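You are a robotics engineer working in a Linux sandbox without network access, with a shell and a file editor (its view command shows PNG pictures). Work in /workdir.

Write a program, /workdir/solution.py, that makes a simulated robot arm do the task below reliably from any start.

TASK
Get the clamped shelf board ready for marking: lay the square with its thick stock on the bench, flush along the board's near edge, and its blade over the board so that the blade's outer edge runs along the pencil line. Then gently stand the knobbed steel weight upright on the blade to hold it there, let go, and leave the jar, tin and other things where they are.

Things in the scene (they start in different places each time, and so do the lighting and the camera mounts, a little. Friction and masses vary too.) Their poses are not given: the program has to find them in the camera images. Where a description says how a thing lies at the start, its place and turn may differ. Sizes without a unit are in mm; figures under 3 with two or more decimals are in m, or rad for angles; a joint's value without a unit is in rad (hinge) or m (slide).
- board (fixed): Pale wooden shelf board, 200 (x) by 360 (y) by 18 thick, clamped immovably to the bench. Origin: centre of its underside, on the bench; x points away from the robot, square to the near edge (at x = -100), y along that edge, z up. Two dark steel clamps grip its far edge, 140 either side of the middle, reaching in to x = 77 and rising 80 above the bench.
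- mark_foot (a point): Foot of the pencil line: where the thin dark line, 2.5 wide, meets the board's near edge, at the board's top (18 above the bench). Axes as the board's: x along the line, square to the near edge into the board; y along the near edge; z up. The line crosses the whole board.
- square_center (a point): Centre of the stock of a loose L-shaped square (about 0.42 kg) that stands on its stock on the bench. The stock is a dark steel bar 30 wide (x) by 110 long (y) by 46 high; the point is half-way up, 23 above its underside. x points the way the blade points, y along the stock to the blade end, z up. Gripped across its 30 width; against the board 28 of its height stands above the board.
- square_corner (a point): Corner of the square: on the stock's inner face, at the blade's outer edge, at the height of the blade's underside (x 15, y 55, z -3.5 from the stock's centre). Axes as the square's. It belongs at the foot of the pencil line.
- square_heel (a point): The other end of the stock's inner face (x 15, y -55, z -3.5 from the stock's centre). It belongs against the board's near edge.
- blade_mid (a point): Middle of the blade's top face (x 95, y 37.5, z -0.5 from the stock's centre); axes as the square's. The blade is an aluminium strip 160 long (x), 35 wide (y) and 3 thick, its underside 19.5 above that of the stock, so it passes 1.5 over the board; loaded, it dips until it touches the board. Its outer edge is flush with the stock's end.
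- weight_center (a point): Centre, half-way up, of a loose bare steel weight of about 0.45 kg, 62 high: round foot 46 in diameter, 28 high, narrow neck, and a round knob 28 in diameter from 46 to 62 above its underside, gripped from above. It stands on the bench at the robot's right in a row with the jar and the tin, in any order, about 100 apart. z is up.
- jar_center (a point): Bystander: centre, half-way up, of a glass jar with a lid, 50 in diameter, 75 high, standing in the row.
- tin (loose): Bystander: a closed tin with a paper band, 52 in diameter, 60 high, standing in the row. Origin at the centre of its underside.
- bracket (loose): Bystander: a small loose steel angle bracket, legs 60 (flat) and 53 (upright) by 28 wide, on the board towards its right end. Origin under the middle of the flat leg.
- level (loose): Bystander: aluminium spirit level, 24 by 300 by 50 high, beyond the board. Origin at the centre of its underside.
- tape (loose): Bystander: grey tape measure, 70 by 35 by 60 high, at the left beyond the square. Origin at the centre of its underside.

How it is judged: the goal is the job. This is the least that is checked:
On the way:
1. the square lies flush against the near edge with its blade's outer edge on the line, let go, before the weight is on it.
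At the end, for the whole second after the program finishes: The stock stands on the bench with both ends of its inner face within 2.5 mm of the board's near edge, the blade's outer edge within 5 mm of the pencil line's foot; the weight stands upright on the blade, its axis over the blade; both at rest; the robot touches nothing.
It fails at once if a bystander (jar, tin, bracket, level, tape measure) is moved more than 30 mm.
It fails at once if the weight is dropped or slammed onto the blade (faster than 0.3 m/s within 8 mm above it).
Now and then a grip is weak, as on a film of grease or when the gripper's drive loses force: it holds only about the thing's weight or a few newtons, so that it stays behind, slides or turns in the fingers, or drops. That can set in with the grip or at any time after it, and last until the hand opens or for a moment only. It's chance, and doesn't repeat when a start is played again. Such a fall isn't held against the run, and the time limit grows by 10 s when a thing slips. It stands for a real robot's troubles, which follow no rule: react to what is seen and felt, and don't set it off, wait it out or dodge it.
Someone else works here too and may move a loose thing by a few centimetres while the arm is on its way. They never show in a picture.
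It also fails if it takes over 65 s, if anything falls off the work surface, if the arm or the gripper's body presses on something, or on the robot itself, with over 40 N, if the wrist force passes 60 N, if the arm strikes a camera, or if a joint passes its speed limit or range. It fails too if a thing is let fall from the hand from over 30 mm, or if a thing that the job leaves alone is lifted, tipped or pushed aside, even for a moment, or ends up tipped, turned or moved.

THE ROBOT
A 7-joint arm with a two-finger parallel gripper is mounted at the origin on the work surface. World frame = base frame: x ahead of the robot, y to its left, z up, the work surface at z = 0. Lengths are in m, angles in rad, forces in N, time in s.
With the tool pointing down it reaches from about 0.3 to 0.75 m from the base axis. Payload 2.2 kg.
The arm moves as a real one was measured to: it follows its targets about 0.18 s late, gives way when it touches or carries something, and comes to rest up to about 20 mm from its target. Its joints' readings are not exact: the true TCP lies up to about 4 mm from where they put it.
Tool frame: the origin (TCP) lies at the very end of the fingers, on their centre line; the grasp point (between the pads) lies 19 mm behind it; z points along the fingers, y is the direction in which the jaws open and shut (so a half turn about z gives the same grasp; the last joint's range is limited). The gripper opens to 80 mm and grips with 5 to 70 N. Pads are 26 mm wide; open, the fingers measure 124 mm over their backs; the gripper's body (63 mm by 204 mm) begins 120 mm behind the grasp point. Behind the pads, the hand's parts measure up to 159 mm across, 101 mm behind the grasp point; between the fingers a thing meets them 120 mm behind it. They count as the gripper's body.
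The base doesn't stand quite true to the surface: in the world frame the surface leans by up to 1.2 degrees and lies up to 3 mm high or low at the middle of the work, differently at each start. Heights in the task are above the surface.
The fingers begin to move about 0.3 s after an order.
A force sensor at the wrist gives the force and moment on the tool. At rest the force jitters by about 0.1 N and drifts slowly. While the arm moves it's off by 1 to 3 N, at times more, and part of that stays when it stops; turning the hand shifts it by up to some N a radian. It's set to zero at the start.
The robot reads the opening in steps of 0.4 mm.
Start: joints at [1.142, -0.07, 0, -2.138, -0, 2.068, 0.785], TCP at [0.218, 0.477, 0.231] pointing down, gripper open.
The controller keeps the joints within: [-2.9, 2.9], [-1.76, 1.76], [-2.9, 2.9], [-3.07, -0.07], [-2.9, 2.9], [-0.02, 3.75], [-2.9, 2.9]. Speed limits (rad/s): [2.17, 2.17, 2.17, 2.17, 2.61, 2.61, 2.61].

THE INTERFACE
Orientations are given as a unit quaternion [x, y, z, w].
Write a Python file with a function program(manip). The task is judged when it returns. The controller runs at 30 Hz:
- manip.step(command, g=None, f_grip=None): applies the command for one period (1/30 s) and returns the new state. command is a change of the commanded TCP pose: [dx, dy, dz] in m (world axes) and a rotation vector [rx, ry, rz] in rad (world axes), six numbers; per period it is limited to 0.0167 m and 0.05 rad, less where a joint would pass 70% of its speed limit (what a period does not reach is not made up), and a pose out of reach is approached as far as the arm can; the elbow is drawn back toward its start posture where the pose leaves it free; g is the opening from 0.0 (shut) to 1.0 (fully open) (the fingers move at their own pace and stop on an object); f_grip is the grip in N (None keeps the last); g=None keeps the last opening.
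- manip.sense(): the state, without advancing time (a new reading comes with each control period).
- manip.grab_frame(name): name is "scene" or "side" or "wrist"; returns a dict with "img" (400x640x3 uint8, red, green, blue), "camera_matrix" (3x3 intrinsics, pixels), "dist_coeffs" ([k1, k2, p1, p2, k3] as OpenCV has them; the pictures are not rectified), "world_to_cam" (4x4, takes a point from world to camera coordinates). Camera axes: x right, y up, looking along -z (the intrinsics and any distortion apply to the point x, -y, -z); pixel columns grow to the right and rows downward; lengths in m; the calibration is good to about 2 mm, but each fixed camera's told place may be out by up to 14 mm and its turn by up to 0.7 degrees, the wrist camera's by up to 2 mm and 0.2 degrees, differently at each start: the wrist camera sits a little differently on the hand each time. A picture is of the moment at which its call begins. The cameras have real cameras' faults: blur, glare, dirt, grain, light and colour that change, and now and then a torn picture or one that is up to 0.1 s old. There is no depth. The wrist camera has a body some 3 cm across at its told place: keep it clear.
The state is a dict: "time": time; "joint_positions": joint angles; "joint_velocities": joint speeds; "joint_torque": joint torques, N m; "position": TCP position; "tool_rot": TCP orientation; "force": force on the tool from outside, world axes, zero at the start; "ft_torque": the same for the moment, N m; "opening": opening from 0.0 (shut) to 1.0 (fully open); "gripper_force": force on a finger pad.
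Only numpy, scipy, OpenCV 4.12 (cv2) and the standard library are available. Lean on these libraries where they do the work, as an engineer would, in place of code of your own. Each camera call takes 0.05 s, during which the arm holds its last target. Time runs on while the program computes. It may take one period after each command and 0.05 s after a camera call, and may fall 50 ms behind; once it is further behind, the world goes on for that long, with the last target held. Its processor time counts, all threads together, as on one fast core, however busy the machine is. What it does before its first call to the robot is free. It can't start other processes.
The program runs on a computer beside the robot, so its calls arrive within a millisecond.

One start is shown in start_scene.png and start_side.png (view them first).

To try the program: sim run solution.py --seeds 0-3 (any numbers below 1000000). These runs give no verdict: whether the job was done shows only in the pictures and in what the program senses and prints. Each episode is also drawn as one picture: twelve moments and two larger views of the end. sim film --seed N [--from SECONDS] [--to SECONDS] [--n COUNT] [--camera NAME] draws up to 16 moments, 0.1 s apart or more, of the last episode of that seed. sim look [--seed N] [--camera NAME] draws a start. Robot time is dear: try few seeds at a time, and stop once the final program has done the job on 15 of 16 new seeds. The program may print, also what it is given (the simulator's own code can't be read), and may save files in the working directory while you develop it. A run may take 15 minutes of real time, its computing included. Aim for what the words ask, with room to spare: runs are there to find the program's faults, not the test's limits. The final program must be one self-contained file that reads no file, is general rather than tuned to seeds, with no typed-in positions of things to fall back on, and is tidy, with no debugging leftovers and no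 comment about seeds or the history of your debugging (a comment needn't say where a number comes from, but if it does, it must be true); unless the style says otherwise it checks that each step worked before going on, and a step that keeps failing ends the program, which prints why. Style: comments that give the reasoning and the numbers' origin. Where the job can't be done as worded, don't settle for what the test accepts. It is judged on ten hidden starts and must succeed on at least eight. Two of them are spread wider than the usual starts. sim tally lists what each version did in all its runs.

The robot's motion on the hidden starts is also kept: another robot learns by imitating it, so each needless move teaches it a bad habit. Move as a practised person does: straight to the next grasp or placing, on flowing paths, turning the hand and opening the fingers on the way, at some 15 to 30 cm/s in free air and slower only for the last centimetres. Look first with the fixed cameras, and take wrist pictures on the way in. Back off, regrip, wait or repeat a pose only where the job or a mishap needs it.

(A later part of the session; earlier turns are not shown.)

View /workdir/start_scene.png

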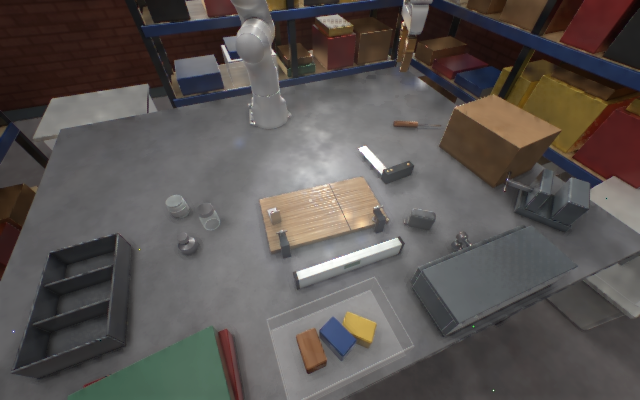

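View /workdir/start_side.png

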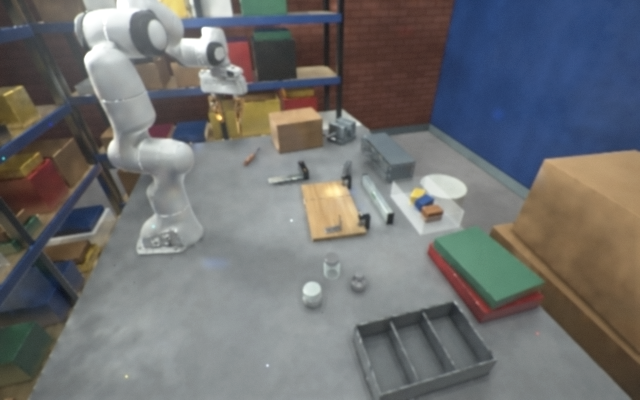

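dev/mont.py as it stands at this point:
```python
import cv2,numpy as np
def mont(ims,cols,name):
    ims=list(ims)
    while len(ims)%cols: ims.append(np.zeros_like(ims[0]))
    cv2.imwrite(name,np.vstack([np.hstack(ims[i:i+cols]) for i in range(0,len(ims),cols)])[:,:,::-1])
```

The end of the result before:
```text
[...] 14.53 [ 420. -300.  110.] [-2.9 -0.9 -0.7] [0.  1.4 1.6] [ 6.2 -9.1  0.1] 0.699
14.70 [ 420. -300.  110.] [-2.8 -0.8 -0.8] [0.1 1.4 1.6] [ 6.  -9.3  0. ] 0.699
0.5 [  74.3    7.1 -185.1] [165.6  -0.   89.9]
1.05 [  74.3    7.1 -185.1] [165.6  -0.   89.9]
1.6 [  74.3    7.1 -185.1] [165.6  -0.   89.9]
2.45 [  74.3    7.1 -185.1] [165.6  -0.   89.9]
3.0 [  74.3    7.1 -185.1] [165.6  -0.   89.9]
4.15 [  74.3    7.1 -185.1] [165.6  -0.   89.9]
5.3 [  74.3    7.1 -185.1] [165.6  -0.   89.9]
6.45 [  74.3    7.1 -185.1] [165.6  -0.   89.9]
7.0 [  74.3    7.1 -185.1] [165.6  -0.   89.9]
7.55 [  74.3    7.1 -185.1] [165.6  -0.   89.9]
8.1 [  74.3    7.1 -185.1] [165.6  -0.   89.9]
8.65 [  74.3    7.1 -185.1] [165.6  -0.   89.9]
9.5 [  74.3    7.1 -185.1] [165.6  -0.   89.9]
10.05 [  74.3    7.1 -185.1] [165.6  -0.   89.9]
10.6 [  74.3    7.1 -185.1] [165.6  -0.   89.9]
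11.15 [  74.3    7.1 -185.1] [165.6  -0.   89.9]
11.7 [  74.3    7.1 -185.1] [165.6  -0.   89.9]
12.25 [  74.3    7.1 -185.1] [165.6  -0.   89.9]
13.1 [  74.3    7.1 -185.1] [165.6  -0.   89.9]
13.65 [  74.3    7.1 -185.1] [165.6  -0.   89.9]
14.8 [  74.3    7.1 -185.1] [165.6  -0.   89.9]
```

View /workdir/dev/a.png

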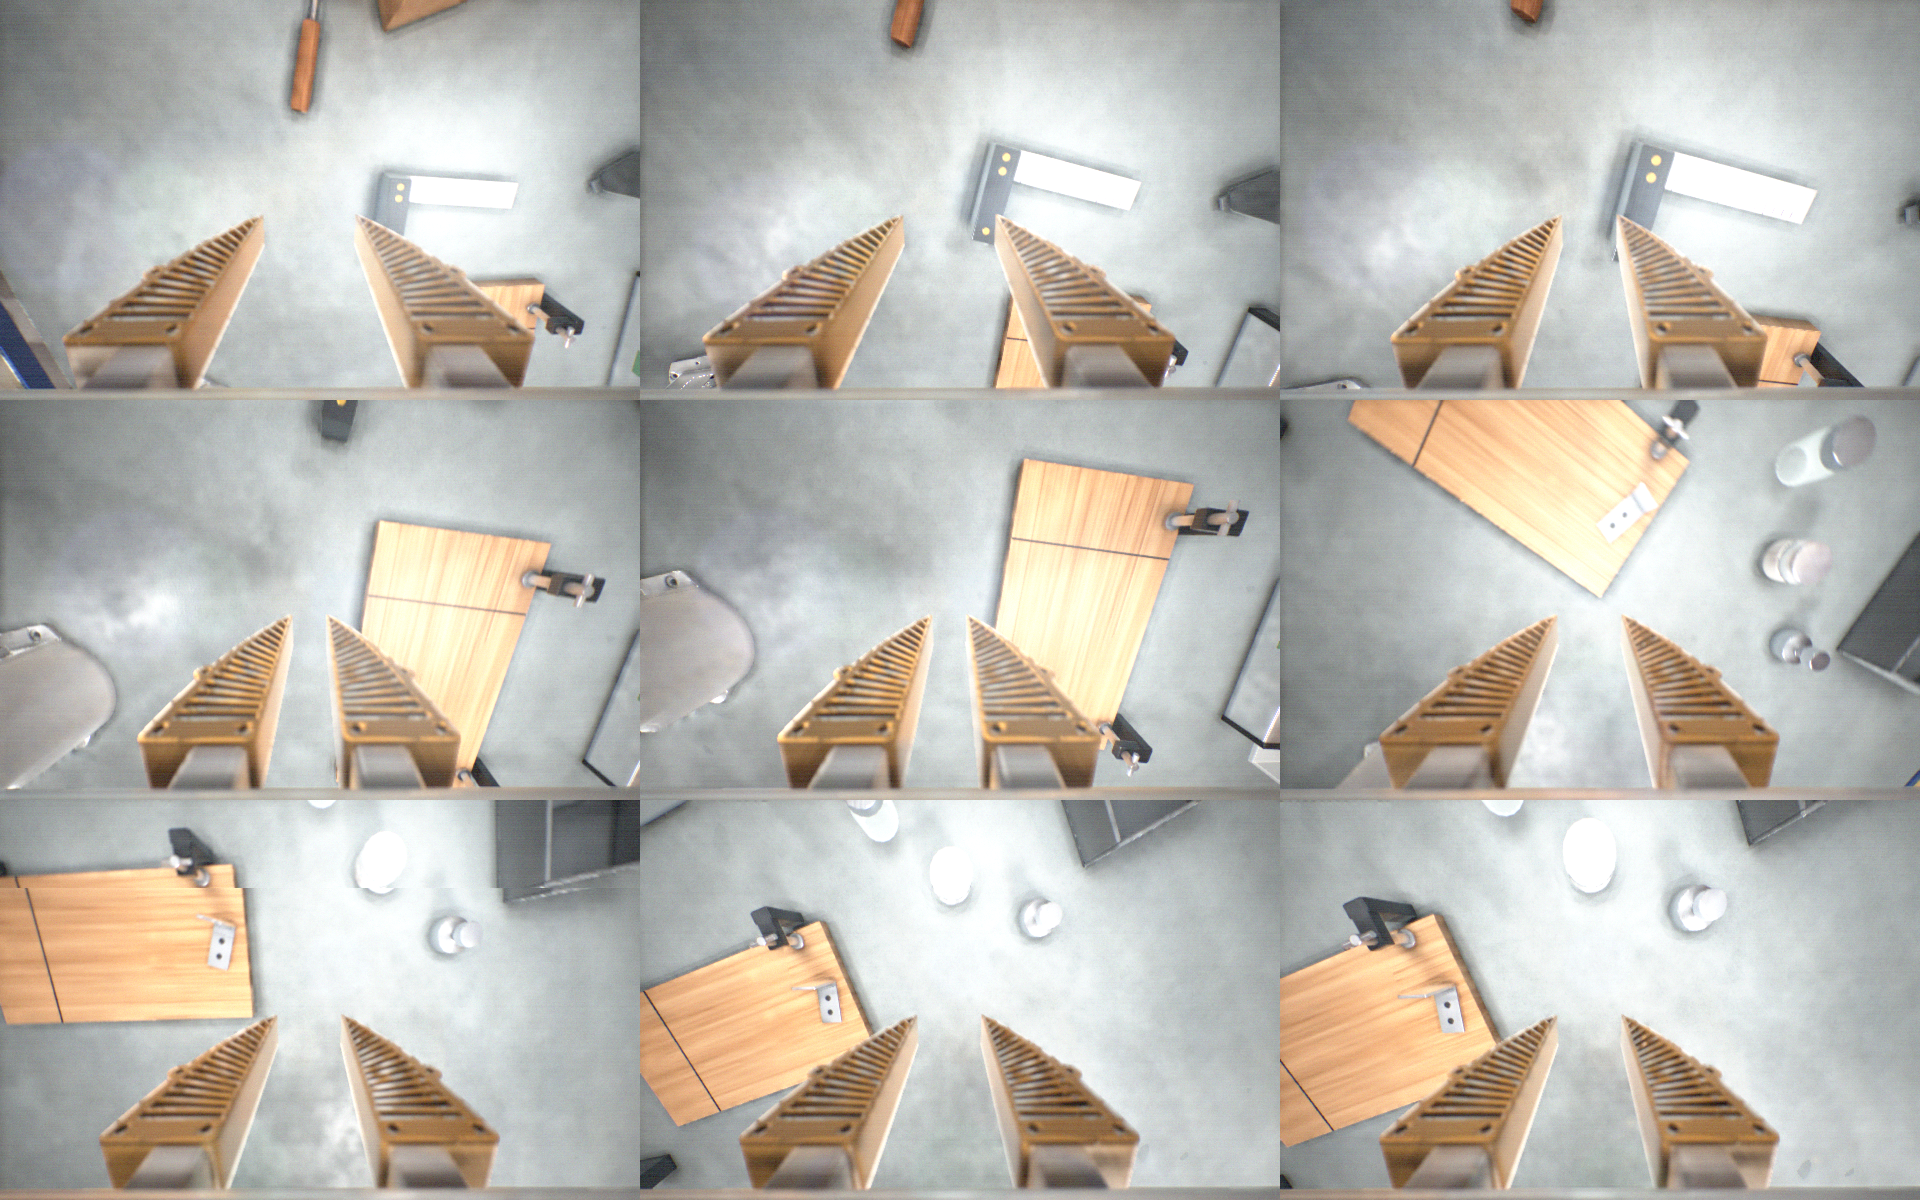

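```bash
cd /workdir/dev; python3 -c "
import pickle,numpy as np,cv2
from mont import *
log,fr=pickle.load(open('data/probe.pkl','rb'))
D=[pickle.load(open(f'data/s{i}.pkl','rb')) for i in range(24)]
z=lambda im,x,y,s: cv2.resize(im[y:y+s,x:x+s],(600,600),interpolation=cv2.INTER_CUBIC)
mont([z(fr[15][1]['img'],460,130,160),z(fr[-1][1]['img'],270,0,190),z(D[16]['wrist'][0]['img'],410,100,160),z(D[5]['scene'][0]['img'],180,190,100),z(D[10]['scene'][0]['img'],160,170,100),z(D[22]['side'][0]['img'],280,230,120)],3,'a.png')
"
```

View /workdir/dev/a.png

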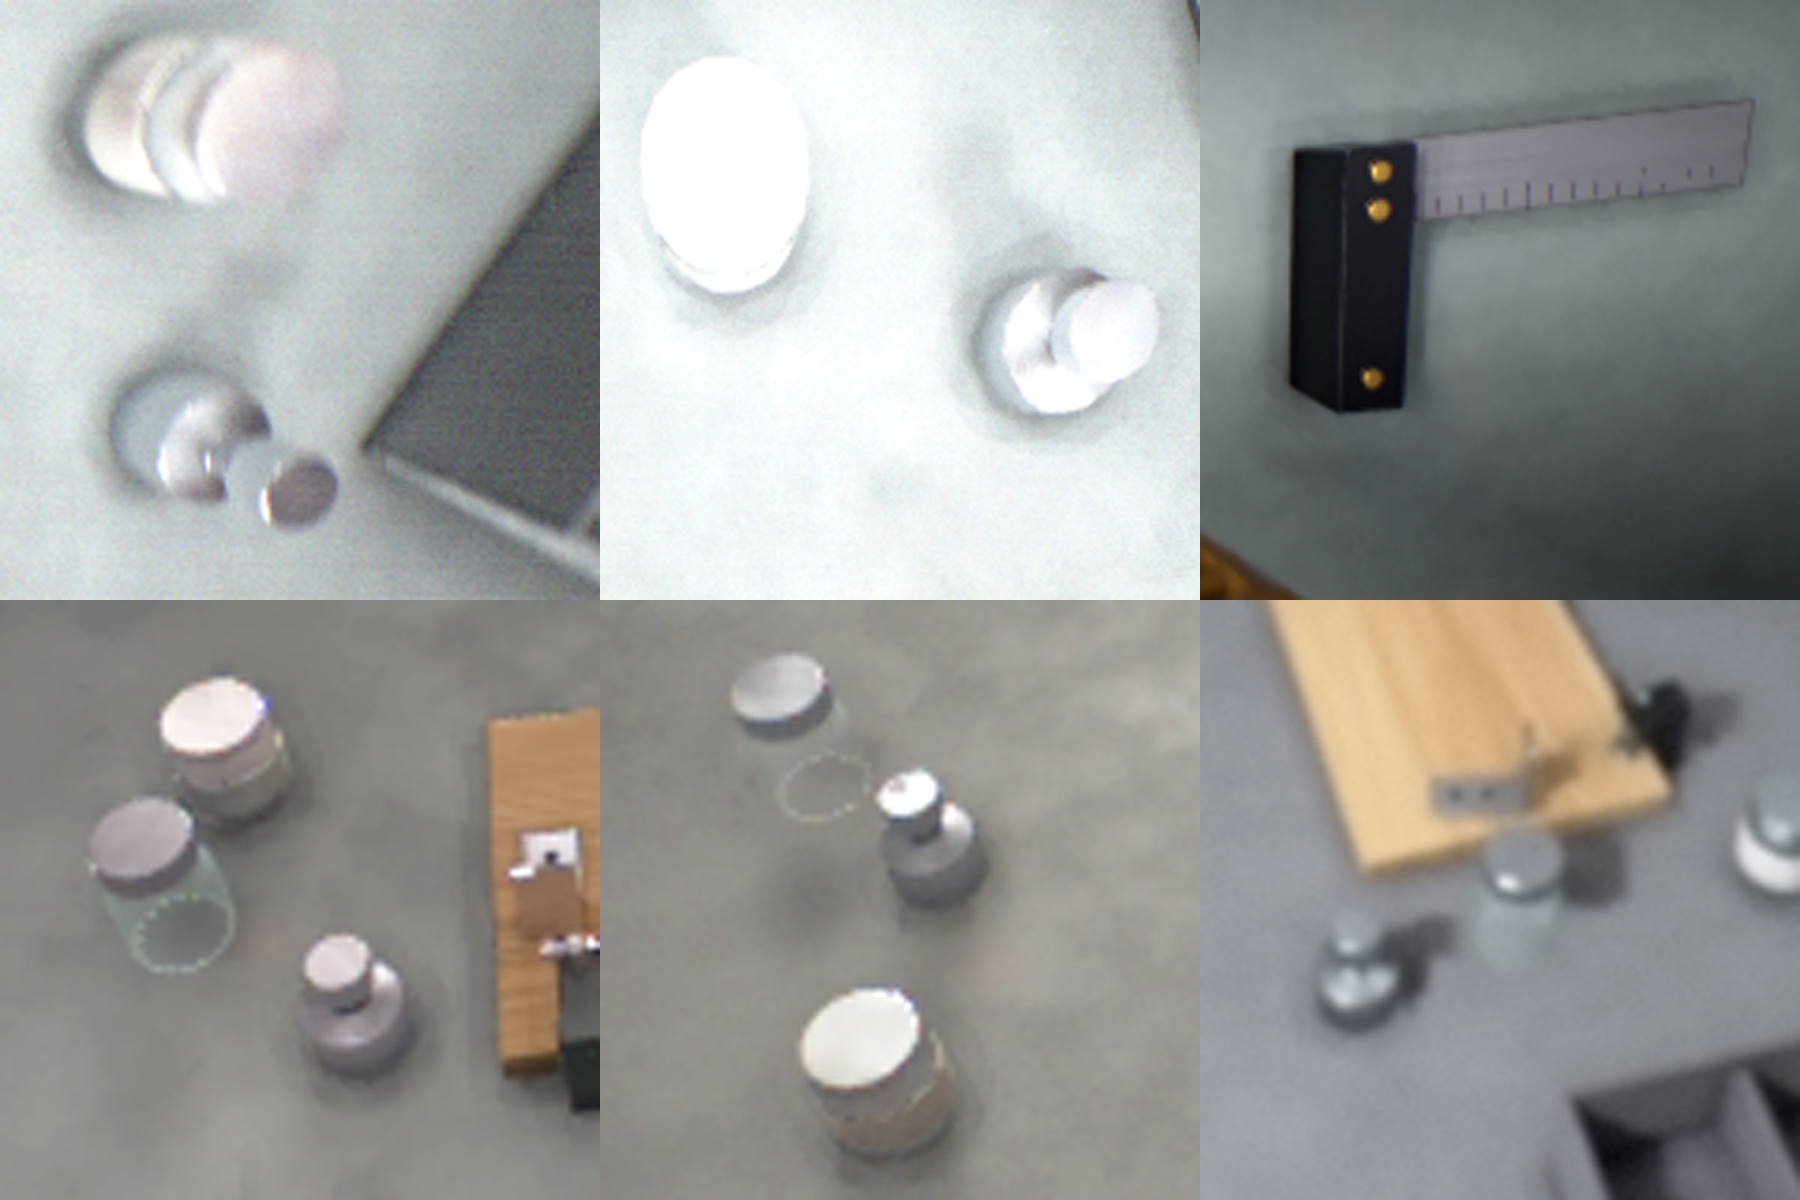

